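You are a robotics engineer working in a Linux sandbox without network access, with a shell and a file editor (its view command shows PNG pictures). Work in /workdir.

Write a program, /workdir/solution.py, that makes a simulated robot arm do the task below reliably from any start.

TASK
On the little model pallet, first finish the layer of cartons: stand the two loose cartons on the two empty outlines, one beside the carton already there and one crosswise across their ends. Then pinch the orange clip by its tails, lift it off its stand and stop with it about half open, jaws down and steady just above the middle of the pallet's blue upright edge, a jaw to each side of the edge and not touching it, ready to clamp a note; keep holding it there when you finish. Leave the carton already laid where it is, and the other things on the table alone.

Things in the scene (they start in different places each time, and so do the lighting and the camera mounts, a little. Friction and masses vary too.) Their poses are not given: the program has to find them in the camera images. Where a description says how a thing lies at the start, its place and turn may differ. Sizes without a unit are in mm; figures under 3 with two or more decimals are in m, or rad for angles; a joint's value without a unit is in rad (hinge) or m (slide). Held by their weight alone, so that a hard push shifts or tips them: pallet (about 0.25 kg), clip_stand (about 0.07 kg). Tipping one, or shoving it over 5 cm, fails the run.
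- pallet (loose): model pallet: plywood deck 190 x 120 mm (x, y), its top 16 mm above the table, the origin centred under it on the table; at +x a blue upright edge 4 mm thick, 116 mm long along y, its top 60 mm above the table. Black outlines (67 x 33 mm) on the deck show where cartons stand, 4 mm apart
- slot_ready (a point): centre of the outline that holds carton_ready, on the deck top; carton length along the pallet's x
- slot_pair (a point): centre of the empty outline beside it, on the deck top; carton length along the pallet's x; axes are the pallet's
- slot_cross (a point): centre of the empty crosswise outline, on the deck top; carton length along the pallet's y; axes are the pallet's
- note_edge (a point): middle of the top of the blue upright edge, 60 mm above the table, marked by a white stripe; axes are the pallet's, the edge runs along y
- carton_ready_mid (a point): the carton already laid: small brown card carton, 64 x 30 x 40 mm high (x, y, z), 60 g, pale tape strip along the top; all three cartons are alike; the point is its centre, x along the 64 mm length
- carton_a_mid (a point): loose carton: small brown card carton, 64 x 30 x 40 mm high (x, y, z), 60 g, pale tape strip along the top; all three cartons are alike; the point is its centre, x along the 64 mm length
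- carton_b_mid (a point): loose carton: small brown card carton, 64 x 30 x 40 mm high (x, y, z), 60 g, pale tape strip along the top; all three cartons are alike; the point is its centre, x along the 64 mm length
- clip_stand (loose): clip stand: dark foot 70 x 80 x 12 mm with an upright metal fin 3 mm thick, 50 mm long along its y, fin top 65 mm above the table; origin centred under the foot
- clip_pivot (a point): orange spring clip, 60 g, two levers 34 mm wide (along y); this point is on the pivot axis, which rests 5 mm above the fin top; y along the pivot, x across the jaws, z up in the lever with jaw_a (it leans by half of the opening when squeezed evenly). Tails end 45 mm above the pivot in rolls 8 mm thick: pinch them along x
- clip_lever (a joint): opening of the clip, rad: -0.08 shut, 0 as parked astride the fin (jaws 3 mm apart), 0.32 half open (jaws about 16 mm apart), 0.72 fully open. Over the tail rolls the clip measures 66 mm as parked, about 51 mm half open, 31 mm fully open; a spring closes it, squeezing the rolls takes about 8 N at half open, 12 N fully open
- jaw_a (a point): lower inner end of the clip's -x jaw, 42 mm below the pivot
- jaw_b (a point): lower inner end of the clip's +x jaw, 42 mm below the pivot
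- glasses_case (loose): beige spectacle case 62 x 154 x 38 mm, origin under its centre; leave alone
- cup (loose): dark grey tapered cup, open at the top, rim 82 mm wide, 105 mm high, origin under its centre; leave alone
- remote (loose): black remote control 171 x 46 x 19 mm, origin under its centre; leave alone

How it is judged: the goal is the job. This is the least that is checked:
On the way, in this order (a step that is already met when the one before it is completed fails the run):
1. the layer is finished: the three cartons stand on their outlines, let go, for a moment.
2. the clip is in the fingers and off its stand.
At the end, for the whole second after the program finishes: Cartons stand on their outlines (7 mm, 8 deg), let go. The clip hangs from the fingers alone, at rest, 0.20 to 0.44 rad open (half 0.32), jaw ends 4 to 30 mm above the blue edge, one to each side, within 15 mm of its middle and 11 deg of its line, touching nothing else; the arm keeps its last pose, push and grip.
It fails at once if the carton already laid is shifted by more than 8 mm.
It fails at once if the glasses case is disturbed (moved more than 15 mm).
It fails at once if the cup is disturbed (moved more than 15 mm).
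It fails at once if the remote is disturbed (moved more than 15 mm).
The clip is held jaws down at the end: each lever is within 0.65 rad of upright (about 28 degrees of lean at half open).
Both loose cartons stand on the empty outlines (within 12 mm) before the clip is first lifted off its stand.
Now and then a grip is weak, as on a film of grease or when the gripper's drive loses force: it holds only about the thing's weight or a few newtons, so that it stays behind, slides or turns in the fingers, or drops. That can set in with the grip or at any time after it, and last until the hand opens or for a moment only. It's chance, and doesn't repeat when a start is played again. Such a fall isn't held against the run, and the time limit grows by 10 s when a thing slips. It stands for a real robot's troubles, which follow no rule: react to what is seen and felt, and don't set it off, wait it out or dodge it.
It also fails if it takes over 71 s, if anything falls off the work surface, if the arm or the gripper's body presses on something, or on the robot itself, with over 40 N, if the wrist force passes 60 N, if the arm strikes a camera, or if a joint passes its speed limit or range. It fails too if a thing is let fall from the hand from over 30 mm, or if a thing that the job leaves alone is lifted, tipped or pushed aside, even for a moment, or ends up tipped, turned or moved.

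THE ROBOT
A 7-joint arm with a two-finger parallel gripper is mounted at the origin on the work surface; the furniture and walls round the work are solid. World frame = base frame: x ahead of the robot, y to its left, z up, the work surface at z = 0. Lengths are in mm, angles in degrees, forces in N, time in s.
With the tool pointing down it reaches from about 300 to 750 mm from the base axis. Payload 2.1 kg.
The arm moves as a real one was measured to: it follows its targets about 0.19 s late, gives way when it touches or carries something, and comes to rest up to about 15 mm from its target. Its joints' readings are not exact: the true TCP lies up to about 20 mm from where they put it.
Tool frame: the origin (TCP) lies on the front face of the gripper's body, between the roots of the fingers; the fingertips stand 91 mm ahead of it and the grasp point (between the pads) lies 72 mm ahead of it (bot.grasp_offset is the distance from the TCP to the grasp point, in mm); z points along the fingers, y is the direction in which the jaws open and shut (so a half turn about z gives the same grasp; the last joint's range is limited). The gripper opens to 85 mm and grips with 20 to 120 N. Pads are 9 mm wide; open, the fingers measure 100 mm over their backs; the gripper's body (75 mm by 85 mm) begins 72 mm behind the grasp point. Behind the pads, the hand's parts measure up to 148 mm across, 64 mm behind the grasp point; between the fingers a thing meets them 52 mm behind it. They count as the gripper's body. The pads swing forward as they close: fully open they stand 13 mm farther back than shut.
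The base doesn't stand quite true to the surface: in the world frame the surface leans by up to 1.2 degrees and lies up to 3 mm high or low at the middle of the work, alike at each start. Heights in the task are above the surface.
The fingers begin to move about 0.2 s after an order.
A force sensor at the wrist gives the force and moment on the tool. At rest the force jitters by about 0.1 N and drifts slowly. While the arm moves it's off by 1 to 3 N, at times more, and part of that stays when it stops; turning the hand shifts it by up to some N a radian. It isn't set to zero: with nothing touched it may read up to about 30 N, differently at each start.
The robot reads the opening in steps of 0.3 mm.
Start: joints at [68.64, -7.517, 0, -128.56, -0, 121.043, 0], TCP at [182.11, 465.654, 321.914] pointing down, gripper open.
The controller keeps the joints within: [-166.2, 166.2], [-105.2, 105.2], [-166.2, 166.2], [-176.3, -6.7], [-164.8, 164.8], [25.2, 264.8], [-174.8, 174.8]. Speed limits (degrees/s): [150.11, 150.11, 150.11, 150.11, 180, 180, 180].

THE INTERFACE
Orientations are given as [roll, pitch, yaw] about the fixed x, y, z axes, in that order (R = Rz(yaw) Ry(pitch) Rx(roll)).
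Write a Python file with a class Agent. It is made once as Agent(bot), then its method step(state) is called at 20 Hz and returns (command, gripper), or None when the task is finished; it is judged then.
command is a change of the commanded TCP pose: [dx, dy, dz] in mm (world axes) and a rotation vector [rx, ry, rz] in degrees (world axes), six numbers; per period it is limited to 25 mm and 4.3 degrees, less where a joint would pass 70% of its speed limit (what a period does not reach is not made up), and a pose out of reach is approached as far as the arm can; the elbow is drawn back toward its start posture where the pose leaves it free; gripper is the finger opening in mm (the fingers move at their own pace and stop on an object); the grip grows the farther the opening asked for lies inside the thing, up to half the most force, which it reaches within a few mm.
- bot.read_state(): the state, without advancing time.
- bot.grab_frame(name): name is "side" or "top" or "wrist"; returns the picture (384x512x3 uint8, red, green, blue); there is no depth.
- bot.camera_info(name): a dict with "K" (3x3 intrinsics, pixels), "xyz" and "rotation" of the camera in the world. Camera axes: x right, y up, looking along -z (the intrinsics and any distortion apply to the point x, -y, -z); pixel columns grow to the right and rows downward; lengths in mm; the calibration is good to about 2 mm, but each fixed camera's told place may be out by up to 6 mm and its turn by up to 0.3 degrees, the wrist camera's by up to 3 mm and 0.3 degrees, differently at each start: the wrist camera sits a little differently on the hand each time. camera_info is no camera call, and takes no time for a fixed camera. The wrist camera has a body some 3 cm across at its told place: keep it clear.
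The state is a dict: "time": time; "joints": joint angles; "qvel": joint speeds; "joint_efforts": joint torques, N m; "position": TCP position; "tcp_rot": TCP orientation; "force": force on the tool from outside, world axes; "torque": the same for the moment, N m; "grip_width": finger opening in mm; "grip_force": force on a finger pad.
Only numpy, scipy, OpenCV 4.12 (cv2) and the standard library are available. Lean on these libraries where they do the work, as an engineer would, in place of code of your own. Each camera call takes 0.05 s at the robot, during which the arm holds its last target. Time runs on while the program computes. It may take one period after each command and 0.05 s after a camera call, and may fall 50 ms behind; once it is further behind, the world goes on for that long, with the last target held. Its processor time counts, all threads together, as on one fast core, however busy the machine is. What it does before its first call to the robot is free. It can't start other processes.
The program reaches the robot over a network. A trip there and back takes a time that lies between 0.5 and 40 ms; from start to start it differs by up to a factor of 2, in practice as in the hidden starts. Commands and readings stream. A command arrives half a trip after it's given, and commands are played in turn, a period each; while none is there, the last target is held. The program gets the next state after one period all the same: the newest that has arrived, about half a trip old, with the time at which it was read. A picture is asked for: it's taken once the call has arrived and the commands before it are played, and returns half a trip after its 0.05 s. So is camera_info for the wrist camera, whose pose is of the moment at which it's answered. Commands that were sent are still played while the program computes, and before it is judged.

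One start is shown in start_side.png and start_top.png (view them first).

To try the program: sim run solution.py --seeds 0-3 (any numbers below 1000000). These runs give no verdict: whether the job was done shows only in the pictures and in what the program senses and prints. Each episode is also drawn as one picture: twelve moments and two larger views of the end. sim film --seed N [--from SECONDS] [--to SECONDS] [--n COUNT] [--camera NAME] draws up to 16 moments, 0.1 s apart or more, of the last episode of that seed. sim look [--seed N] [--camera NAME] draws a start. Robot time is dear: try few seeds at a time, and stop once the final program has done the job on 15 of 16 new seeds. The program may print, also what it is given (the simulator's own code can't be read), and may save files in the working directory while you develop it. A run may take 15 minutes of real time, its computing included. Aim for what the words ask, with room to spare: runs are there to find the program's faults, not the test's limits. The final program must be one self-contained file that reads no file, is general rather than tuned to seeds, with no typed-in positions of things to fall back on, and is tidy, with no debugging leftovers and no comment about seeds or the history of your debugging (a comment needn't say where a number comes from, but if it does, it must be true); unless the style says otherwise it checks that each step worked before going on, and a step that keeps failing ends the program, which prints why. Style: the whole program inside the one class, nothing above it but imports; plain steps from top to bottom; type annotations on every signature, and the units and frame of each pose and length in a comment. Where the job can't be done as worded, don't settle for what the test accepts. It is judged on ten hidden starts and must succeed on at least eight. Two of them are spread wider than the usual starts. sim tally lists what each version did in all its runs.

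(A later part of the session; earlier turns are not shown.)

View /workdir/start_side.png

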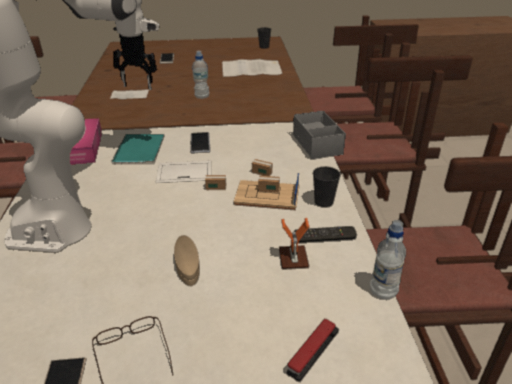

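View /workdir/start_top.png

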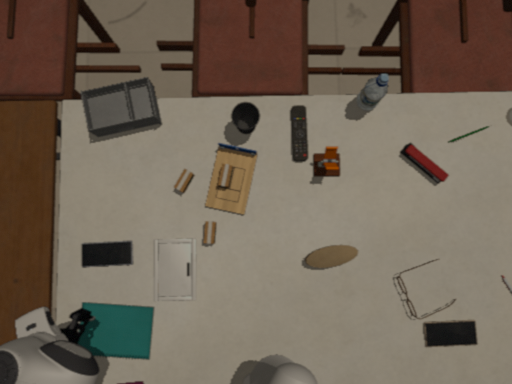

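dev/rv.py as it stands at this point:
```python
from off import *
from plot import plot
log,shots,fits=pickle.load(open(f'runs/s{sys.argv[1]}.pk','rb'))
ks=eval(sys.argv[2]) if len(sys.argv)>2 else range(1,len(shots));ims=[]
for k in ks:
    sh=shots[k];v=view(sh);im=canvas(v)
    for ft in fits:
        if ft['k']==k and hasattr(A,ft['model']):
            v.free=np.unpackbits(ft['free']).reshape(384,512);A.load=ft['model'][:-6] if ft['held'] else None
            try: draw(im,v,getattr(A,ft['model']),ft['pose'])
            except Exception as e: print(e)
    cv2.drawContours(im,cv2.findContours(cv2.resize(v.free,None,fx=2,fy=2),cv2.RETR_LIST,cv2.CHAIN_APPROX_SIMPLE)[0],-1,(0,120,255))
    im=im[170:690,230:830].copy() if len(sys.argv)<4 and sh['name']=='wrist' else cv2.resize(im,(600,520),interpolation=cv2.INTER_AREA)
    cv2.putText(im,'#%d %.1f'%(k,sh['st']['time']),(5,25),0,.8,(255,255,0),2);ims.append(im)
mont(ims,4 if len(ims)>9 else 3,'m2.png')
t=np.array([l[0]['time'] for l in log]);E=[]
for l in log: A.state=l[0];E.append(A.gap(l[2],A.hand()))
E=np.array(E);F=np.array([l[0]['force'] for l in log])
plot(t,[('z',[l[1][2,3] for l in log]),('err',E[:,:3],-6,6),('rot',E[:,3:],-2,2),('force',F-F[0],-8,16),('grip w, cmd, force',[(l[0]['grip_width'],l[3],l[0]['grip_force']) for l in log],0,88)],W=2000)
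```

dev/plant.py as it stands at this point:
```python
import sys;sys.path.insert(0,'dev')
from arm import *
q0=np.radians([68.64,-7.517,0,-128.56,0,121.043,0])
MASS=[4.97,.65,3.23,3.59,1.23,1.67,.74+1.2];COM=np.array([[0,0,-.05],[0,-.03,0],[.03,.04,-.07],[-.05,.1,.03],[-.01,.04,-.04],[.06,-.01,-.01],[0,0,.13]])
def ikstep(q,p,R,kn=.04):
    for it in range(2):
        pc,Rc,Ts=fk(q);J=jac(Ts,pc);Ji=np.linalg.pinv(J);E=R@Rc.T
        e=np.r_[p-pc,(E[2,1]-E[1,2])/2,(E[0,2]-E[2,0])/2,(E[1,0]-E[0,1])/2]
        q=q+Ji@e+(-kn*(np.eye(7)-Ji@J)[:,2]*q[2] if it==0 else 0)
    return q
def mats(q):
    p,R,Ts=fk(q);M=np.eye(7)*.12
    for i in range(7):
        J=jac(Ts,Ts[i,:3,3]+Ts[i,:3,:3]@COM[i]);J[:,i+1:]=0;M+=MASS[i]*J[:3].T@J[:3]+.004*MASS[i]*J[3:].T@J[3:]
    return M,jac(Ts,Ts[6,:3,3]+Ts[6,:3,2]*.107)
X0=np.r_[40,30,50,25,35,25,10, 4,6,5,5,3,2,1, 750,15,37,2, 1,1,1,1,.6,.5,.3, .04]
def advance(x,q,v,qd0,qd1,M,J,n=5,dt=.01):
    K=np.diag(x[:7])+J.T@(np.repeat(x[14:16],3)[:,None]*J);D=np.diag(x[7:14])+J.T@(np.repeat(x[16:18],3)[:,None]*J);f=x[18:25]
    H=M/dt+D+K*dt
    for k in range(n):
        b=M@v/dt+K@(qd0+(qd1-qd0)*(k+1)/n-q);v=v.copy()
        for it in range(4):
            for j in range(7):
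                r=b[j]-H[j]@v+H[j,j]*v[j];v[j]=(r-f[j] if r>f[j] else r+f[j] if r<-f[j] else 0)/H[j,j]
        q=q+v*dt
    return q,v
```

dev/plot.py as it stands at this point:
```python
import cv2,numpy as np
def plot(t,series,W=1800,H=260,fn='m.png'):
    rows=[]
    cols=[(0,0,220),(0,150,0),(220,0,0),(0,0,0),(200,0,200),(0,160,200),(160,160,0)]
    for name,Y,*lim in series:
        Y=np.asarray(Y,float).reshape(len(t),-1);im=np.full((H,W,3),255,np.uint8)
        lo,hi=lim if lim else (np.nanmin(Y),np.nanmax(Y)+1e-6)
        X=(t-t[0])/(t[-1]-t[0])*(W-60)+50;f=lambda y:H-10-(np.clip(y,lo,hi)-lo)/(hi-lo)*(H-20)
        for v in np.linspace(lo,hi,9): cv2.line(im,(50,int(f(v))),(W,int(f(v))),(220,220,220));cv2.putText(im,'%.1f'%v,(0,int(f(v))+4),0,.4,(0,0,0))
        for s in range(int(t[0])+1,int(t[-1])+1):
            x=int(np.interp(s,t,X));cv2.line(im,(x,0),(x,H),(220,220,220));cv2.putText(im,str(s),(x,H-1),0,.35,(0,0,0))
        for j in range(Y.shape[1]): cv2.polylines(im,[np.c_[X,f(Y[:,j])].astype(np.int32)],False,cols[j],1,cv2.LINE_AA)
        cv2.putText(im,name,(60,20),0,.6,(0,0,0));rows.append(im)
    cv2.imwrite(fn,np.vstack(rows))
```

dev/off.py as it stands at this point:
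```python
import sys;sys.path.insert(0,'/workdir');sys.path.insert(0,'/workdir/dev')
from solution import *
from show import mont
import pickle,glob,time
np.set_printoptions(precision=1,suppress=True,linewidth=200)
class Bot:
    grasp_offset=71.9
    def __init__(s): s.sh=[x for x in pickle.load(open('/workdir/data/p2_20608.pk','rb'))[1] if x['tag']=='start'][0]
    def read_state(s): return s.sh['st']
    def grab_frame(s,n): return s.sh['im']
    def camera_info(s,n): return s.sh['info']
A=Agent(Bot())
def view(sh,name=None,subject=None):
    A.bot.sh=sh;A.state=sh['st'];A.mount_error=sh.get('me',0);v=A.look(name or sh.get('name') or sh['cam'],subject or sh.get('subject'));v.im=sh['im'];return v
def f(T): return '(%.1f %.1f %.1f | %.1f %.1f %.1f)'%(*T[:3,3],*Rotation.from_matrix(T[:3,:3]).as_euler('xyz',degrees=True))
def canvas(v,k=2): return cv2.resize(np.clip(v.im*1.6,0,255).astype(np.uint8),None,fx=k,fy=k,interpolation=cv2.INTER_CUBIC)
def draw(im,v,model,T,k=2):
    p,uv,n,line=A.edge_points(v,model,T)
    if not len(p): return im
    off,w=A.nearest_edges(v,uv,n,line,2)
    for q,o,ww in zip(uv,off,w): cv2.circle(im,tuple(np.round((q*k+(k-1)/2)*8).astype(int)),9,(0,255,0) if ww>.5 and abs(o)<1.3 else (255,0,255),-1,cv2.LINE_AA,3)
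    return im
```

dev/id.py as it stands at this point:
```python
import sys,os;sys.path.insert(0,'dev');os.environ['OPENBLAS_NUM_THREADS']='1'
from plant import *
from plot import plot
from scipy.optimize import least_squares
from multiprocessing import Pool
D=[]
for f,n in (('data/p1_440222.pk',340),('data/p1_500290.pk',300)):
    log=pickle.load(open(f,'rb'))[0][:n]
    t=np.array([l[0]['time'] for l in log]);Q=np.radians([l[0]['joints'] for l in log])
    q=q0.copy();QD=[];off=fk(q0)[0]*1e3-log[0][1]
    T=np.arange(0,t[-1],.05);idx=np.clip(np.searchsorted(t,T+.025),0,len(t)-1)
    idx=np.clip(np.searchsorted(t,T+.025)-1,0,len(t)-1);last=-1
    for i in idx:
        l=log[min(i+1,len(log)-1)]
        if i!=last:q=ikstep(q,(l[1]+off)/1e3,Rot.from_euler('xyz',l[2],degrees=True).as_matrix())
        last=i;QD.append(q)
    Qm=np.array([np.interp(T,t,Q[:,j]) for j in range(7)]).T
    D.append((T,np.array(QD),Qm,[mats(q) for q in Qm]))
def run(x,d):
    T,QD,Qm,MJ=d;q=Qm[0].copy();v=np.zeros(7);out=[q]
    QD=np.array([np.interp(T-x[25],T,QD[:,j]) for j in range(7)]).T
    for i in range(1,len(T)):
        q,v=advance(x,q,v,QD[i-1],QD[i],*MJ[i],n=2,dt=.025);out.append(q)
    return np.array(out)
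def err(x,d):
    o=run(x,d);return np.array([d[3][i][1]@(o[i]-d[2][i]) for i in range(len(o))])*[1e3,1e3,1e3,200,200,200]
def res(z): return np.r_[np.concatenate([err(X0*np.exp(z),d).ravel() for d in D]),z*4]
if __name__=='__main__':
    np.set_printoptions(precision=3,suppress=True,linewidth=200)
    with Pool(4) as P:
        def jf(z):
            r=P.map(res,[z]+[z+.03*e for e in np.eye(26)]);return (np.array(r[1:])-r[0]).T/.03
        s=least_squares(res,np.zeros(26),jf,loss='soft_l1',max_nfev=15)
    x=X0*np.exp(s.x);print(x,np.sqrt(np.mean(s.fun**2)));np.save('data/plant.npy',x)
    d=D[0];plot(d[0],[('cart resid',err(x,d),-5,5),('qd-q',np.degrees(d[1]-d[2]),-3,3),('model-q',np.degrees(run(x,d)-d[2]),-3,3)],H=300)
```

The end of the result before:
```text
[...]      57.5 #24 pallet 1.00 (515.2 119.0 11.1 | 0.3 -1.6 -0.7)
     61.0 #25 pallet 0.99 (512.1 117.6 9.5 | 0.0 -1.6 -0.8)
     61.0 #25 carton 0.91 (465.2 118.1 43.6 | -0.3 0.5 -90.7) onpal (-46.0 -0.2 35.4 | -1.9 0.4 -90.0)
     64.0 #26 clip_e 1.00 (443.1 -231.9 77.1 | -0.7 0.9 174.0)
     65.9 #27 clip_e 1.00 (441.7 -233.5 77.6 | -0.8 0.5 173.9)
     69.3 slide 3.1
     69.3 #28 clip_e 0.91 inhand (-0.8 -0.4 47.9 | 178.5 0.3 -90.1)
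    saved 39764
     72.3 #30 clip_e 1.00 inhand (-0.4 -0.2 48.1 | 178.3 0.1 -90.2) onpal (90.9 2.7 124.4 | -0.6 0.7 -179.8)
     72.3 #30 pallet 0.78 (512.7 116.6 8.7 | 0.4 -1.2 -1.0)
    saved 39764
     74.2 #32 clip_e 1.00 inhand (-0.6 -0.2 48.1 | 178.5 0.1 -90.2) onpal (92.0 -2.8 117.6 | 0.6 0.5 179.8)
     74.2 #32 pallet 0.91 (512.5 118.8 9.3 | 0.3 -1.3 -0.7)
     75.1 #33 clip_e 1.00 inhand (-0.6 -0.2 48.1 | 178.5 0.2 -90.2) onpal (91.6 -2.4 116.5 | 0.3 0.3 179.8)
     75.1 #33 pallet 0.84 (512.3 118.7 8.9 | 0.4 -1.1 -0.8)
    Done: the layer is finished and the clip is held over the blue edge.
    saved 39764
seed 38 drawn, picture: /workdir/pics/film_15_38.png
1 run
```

```bash
cd /workdir; cat > dev/tl.py <<'E'
import pickle,sys,itertools
log=pickle.load(open(f'runs/s{sys.argv[1]}.pk','rb'))[0]
t=[l[0]['time'] for l in log];o=[]
for k,g in itertools.groupby(range(len(log)),key=lambda i:log[i][4]):
    g=list(g);o.append('%.1f %s %.2f'%(t[g[0]],'/'.join(k.split('/')[-2:]),t[min(g[-1]+1,len(t)-1)]-t[g[0]]))
print(' | '.join(o))
E
python3 dev/tl.py 3; python3 dev/rv.py 38 "[12,13,14,17,18,19,22,30,33]"; cp m2.png a.png;cp m.png b.png; python3 dev/rv.py 3
```

View /workdir/m.png

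View /workdir/a.png

View /workdir/b.png

```text
0.0 survey/move 3.10 | 3.1 survey/settle 0.25 | 3.4 travel/move 1.24 | 4.6 pick_carton/move 0.10 | 4.7 pick_carton/settle 0.20 | 4.9 pick_carton/move 0.77 | 5.7 pick_carton/settle 0.65 | 6.3 pick_carton/move 0.71 | 7.0 pick_carton/settle 0.45 | 7.5 pick_carton/wait 0.60 | 8.1 pick_carton/move 0.30 | 8.4 pick_carton/wait 0.20 | 8.6 travel/move 2.12 | 10.7 place_carton/settle 0.35 | 11.0 place_carton/move 0.40 | 11.4 place_carton/settle 0.35 | 11.8 place_carton/move 0.75 | 12.5 place_carton/wait 0.15 | 12.7 place_carton/move 0.32 | 13.0 place_carton/settle 0.70 | 13.7 place_carton/set_down 0.70 | 14.4 set_down/wait 0.40 | 14.8 place_carton/move 0.55 | 15.3 place_carton/wait 0.20 | 15.6 travel/move 2.88 | 18.4 pick_carton/move 0.05 | 18.5 pick_carton/settle 0.20 | 18.7 pick_carton/move 0.77 | 19.4 pick_carton/settle 1.05 | 20.5 pick_carton/move 0.71 | 21.2 pick_carton/settle 0.40 | 21.6 pick_carton/wait 0.60 | 22.2 pick_carton/move 0.30 | 22.5 pick_carton/wait 0.20 | 22.7 travel/move 2.39 | 25.1 place_carton/settle 0.25 | 25.4 place_carton/move 0.40 | 25.8 place_carton/settle 0.80 | 26.6 place_carton/move 0.75 | 27.3 place_carton/wait 0.15 | 27.4 place_carton/move 0.32 | 27.8 place_carton/settle 0.45 | 28.2 place_carton/set_down 0.60 | 28.8 set_down/wait 0.40 | 29.2 place_carton/move 0.55 | 29.8 place_carton/wait 0.20 | 30.0 travel/move 1.92 | 31.9 pick_clip/move 0.05 | 31.9 pick_clip/settle 0.20 | 32.1 pick_clip/move 0.45 | 32.6 pick_clip/settle 1.40 | 34.0 pick_clip/move 0.56 | 34.5 pick_clip/settle 1.40 | 35.9 present_clip/pick_clip 0.70 | 36.6 pick_clip/wait 0.30 | 36.9 pick_clip/move 0.30 | 37.2 pick_clip/wait 0.20 | 37.4 pick_clip/move 0.55 | 38.0 travel/move 1.45 | 39.4 hold_clip_over_edge/settle 0.40 | 39.8 hold_clip_over_edge/move 0.38 | 40.2 hold_clip_over_edge/settle 0.60 | 40.8 present_clip/hold_clip_over_edge 0.30 | 41.1  0.00
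```

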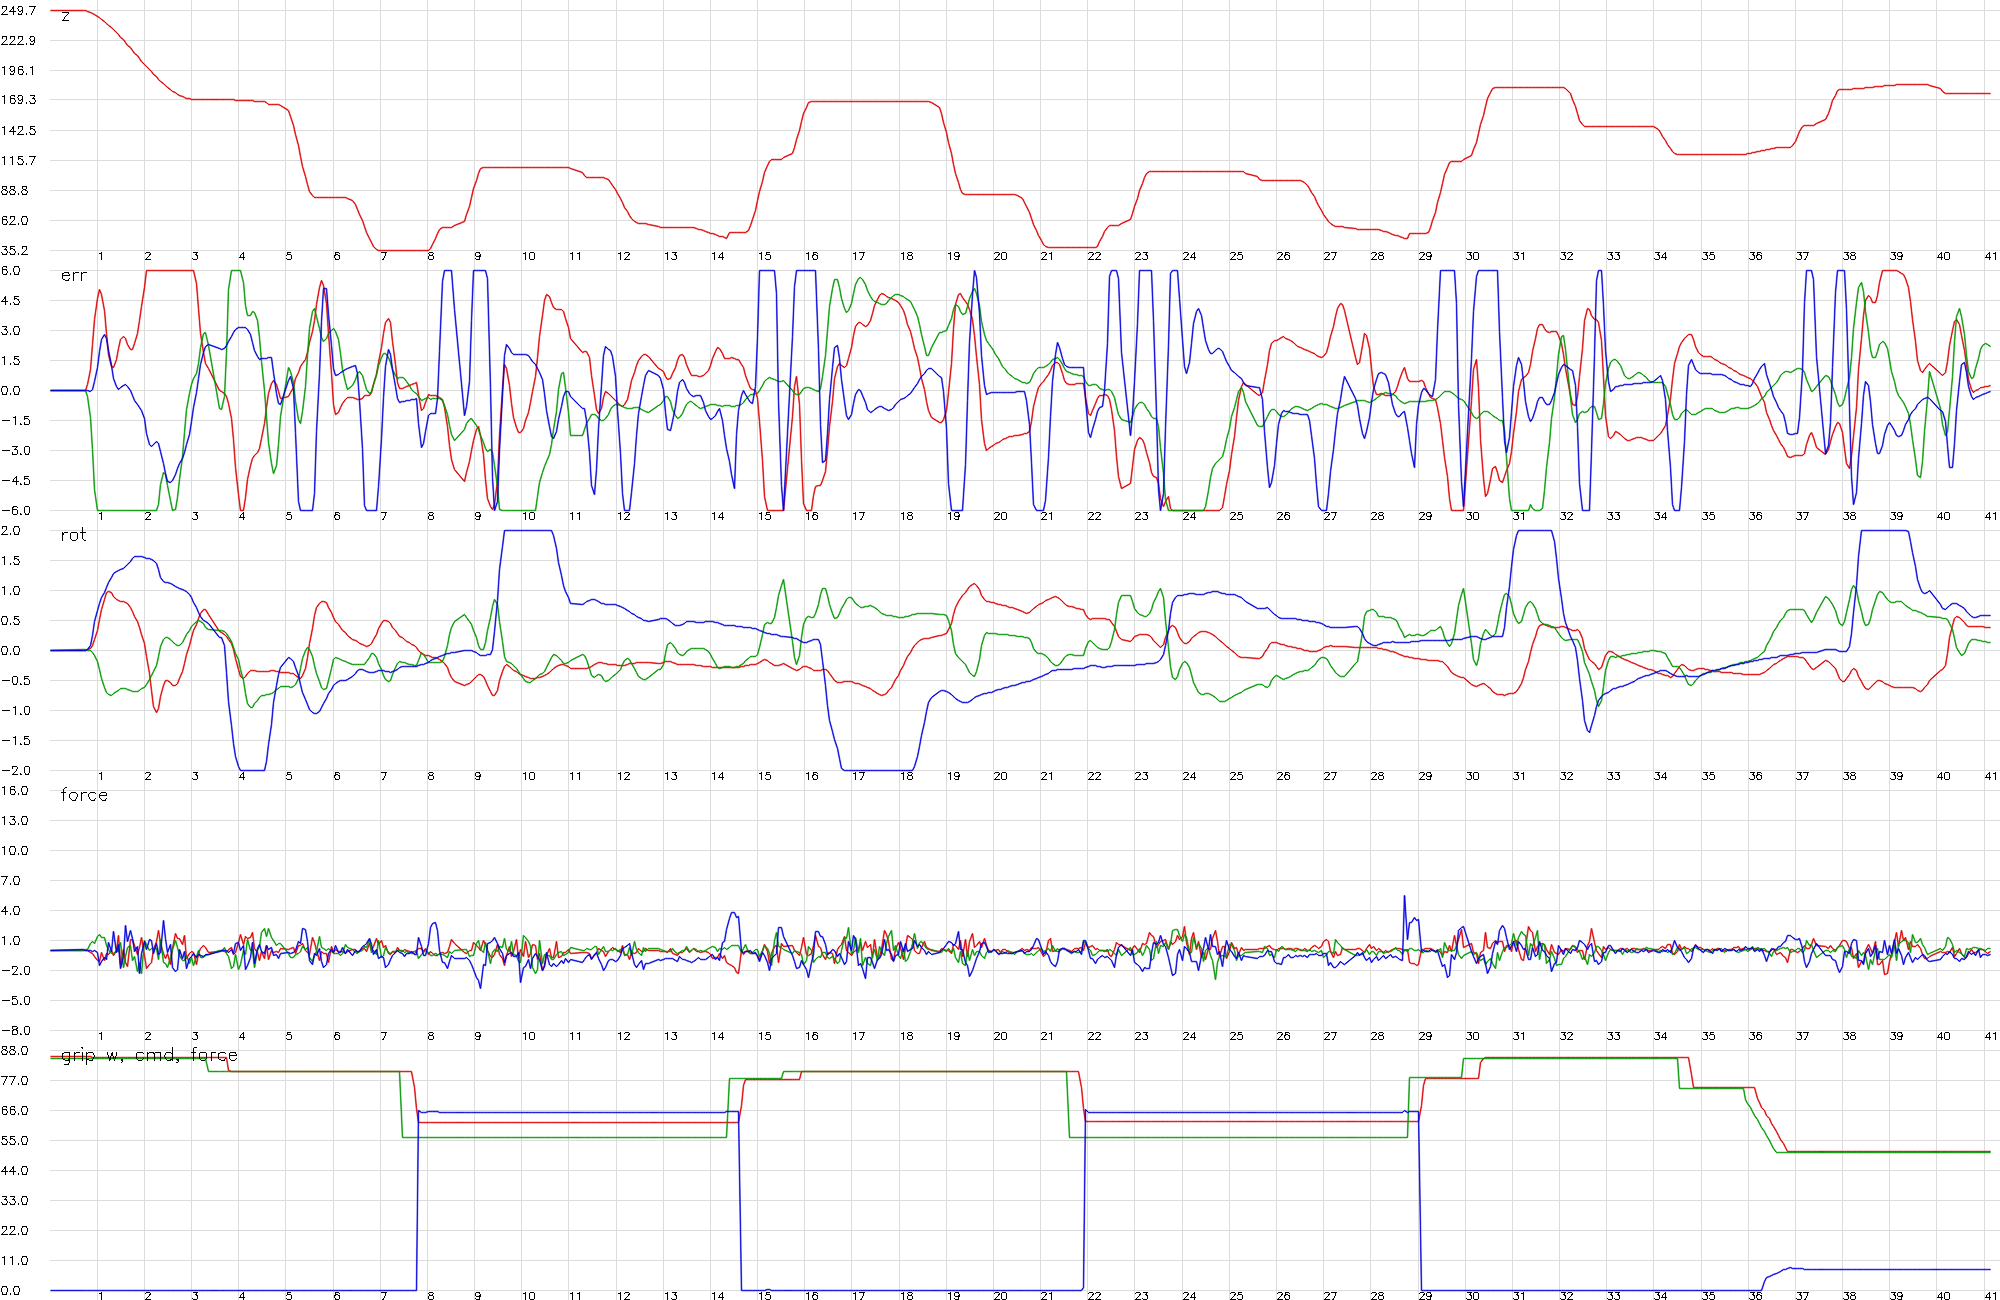

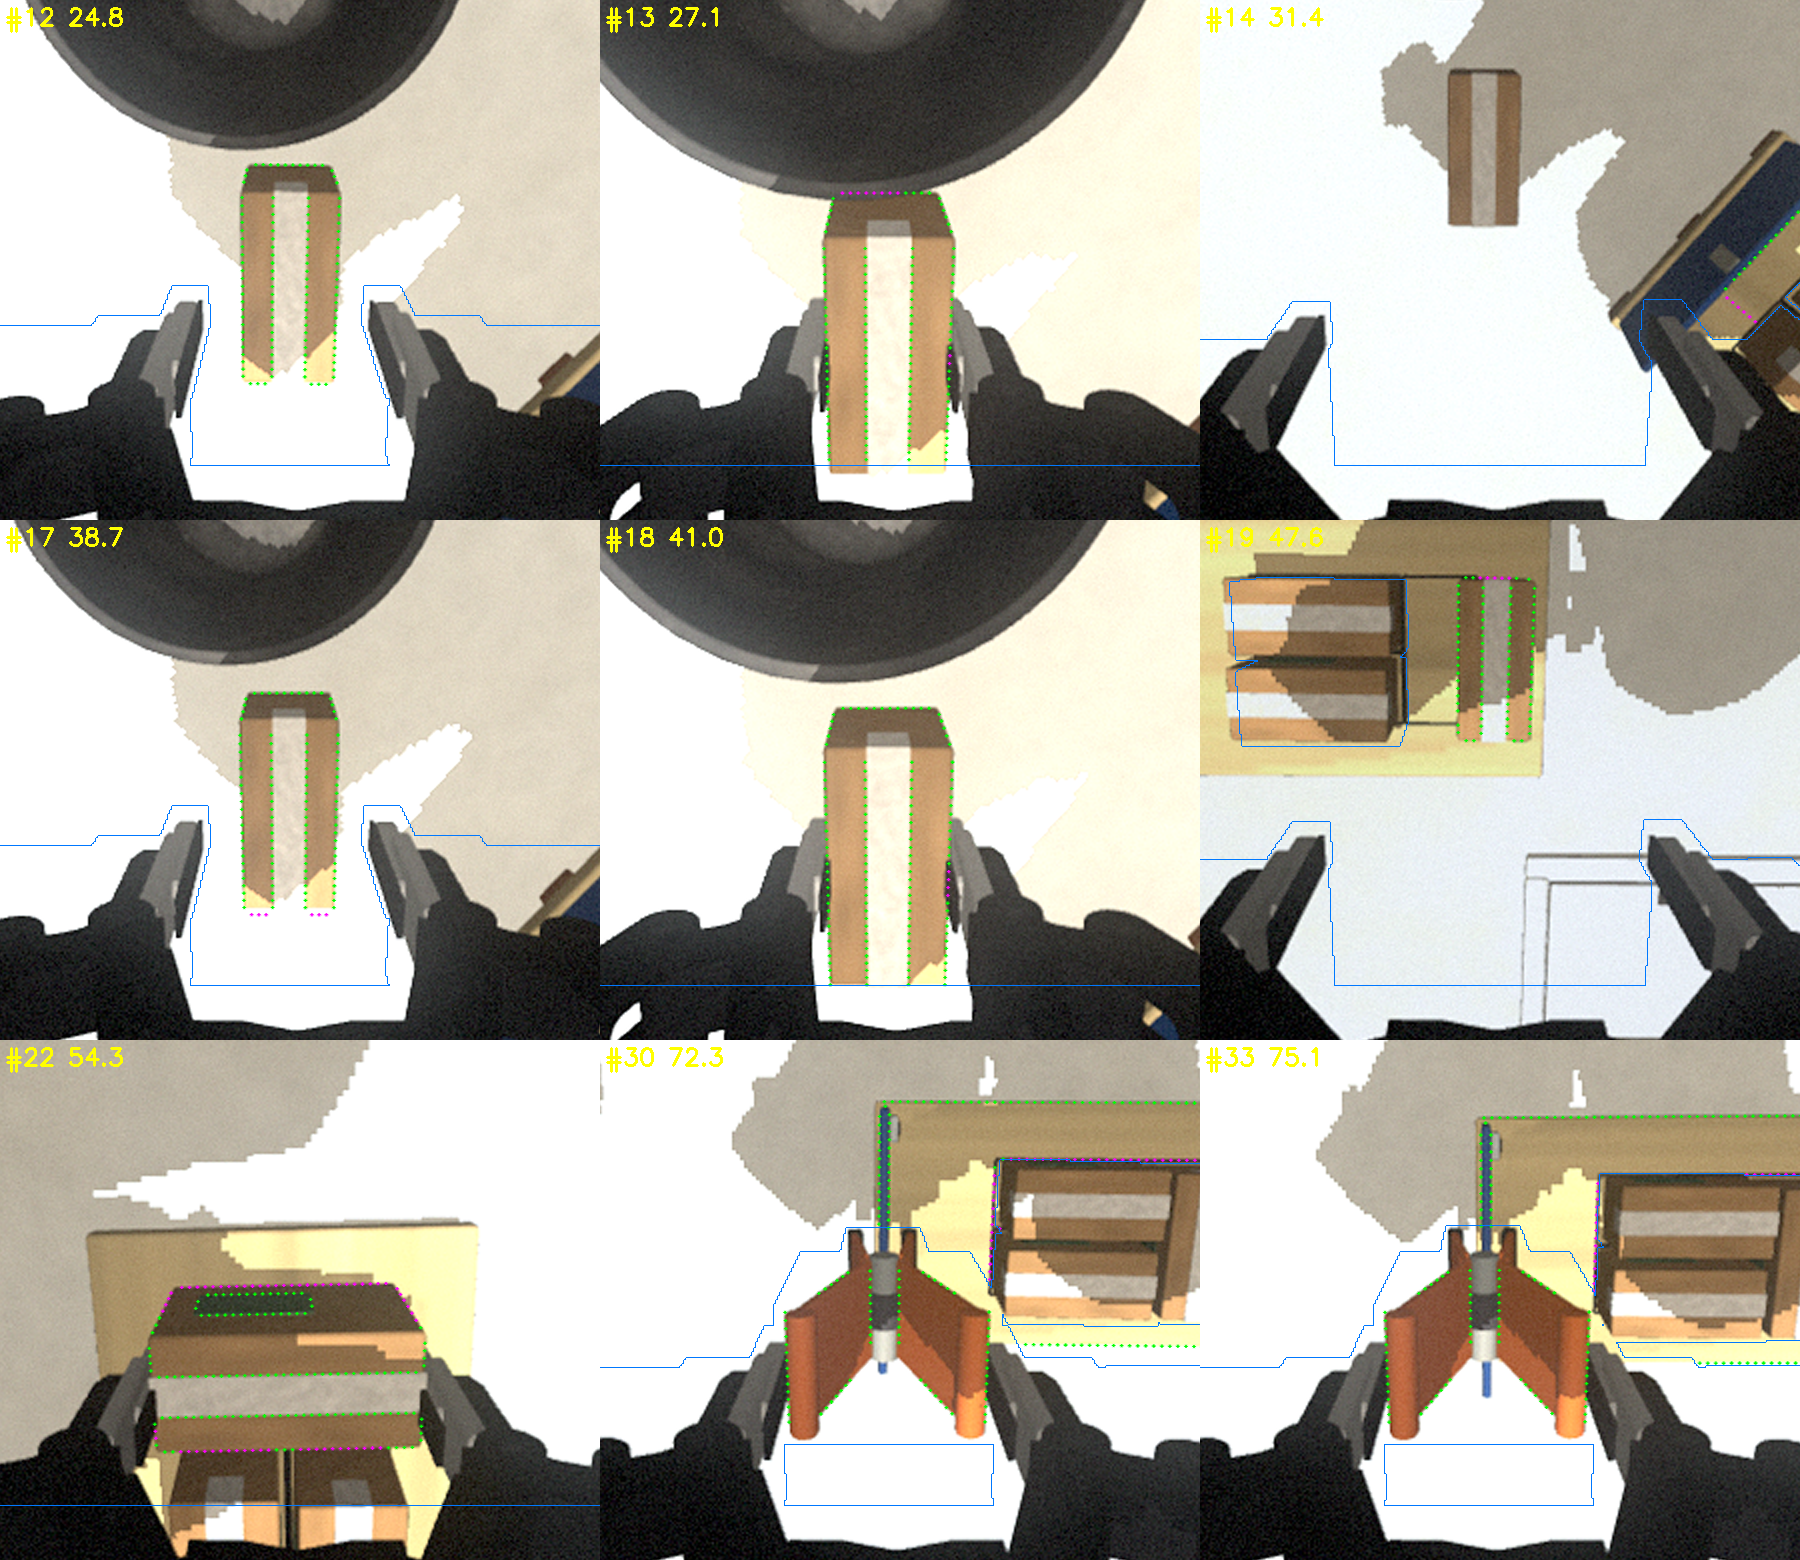

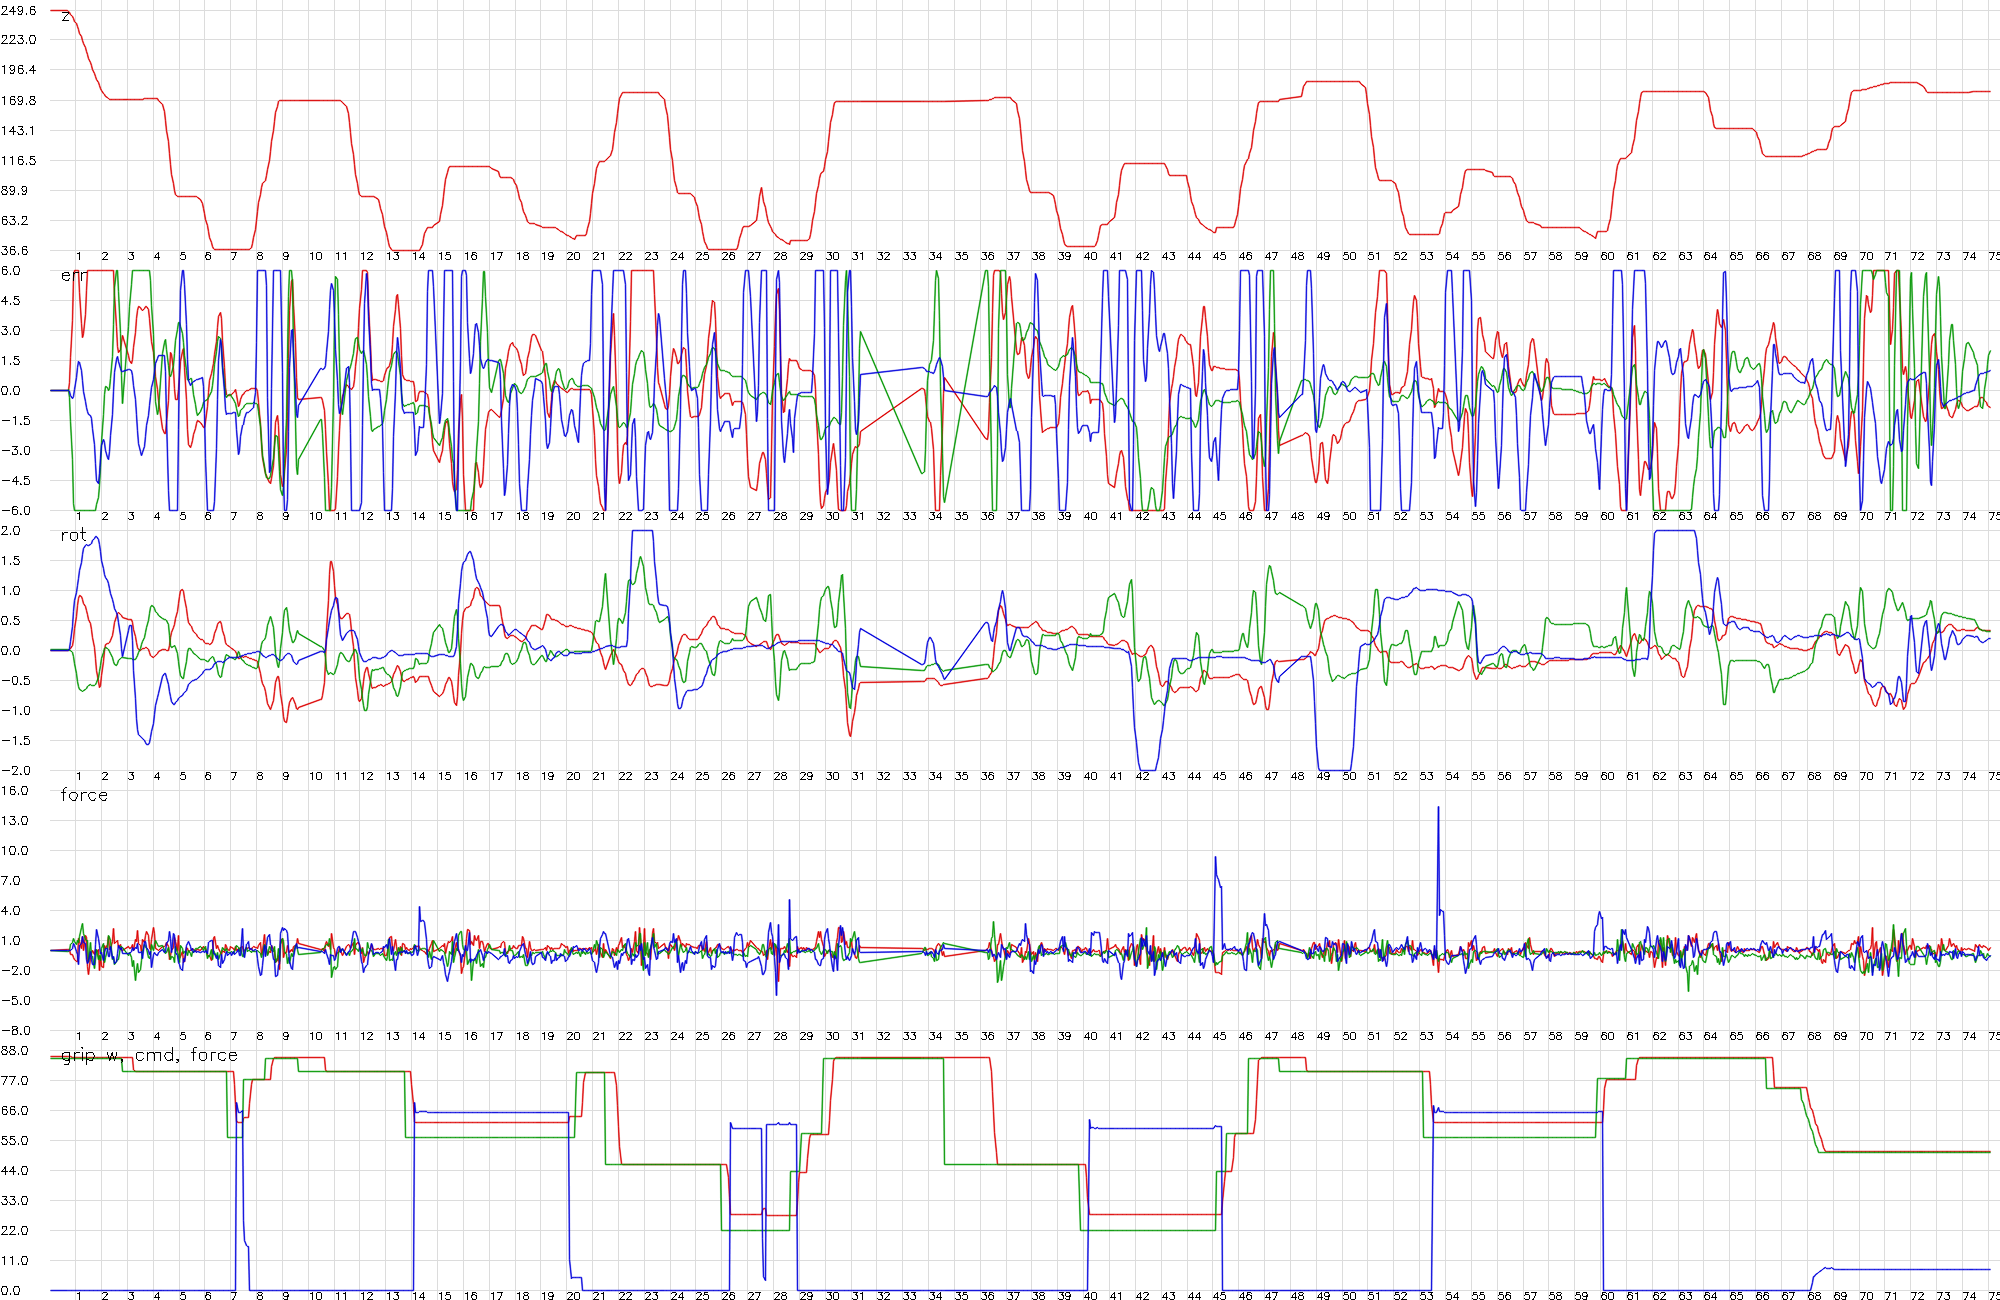

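```bash
cd /workdir; cat > dev/id2.py <<'E'
import sys,os;sys.path.insert(0,'dev');os.environ['OPENBLAS_NUM_THREADS']='1'
from plant import *
from plot import plot
import off
from scipy.optimize import least_squares
from multiprocessing import Pool
D=[]
for f,n in (('runs/s3.pk',800),('runs/s38.pk',180),('runs/s6.pk',820),('runs/s1.pk',820)):
    log=pickle.load(open(f,'rb'))[0][:-8][:n]
    A=off.Agent(off.Bot());A.state=log[0][0];q=q0.copy();offs=fk(q0)[0]*1e3-log[0][0]['position'];QDs=[]
    for l in log:
        A.state=l[0];A.goal=l[1];A.command();S=A.backed(A.sent,71.9);q=ikstep(q,(S[:3,3]+offs)/1e3,S[:3,:3]);QDs.append(q)
    t=np.array([l[0]['time'] for l in log]);Q=np.radians([l[0]['joints'] for l in log]);tc=np.r_[t[1:]-.05,t[-1]]
    T=np.arange(0,t[-1],.05);tt=np.c_[tc-.05+1e-4,tc].ravel();tt=np.maximum.accumulate(tt);QQ=np.stack([np.r_[[q0],QDs[:-1]],QDs],1).reshape(-1,7)
    QD=np.array([np.interp(T,tt,QQ[:,j]) for j in range(7)]).T
    Qm=np.array([np.interp(T,t,Q[:,j]) for j in range(7)]).T
    D.append((T,QD,Qm,[mats(q) for q in Qm],tt,QQ))
X1=np.r_[np.load('data/plant.npy')[:25],.11,.11,.11,.11,1,1,1,1,1]
def run(x,k):
    T,_,Qm,MJ,tt,QQ=D[k];q=Qm[0].copy();v=np.zeros(7);out=[q]
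    QD=np.array([np.interp(T-x[25+k],tt,QQ[:,j]) for j in range(7)]).T
    for i in range(1,len(T)):
        M,J=MJ[i];M=(M-np.eye(7)*.12)*x[29]+np.diag(np.repeat([.12*x[30],.12*x[31]],[4,3]));sag=np.array([0,x[32]-1,0,x[33]-1,0,0,0])*.02
        q,v=advance(x,q,v,QD[i-1]+sag,QD[i]+sag,M,J,n=3,dt=.05/3);out.append(q)
    return np.array(out)
def err(x,k):
    o=run(x,k);d=D[k];e=np.array([d[3][i][1]@(o[i]-d[2][i]) for i in range(len(o))])*[1e3,1e3,1e3,200,200,200];return e
def res(z):
    E=[err(X1*np.exp(z),k) for k in range(4)]
    return np.r_[np.concatenate([np.r_[e.ravel()*.5,2*np.diff(e,axis=0).ravel()] for e in E]),z*4]
if __name__=='__main__':
    np.set_printoptions(precision=3,suppress=True,linewidth=200);N=len(X1)
    with Pool(4) as P:
        def jf(z):
            r=P.map(res,[z]+[z+.03*e for e in np.eye(N)]);return (np.array(r[1:])-r[0]).T/.03
        s=least_squares(res,np.zeros(N),jf,loss='soft_l1',f_scale=.5,max_nfev=14)
    x=X1*np.exp(s.x);print(x,np.median(abs(s.fun)));np.save('data/plant2.npy',x)
    plot(D[0][0],[('cart resid',err(x,0)[:,:3],-5,5)],H=300)
E
time python3 dev/id2.py
```

```text
[ 50.24   38.429  75.061  26.012  49.707  25.883  15.421   5.384   8.964   6.969   6.1     4.67    2.297   1.828 510.124  20.474  40.208   2.287   0.696   1.371   0.911   0.941   1.169   0.618
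   0.558   0.132   0.14    0.132   0.132   1.308   0.131   0.258   1.234   0.96 ] 0.09158733171896721

real	0m47.368s
user	2m35.989s
sys	0m0.204s
```

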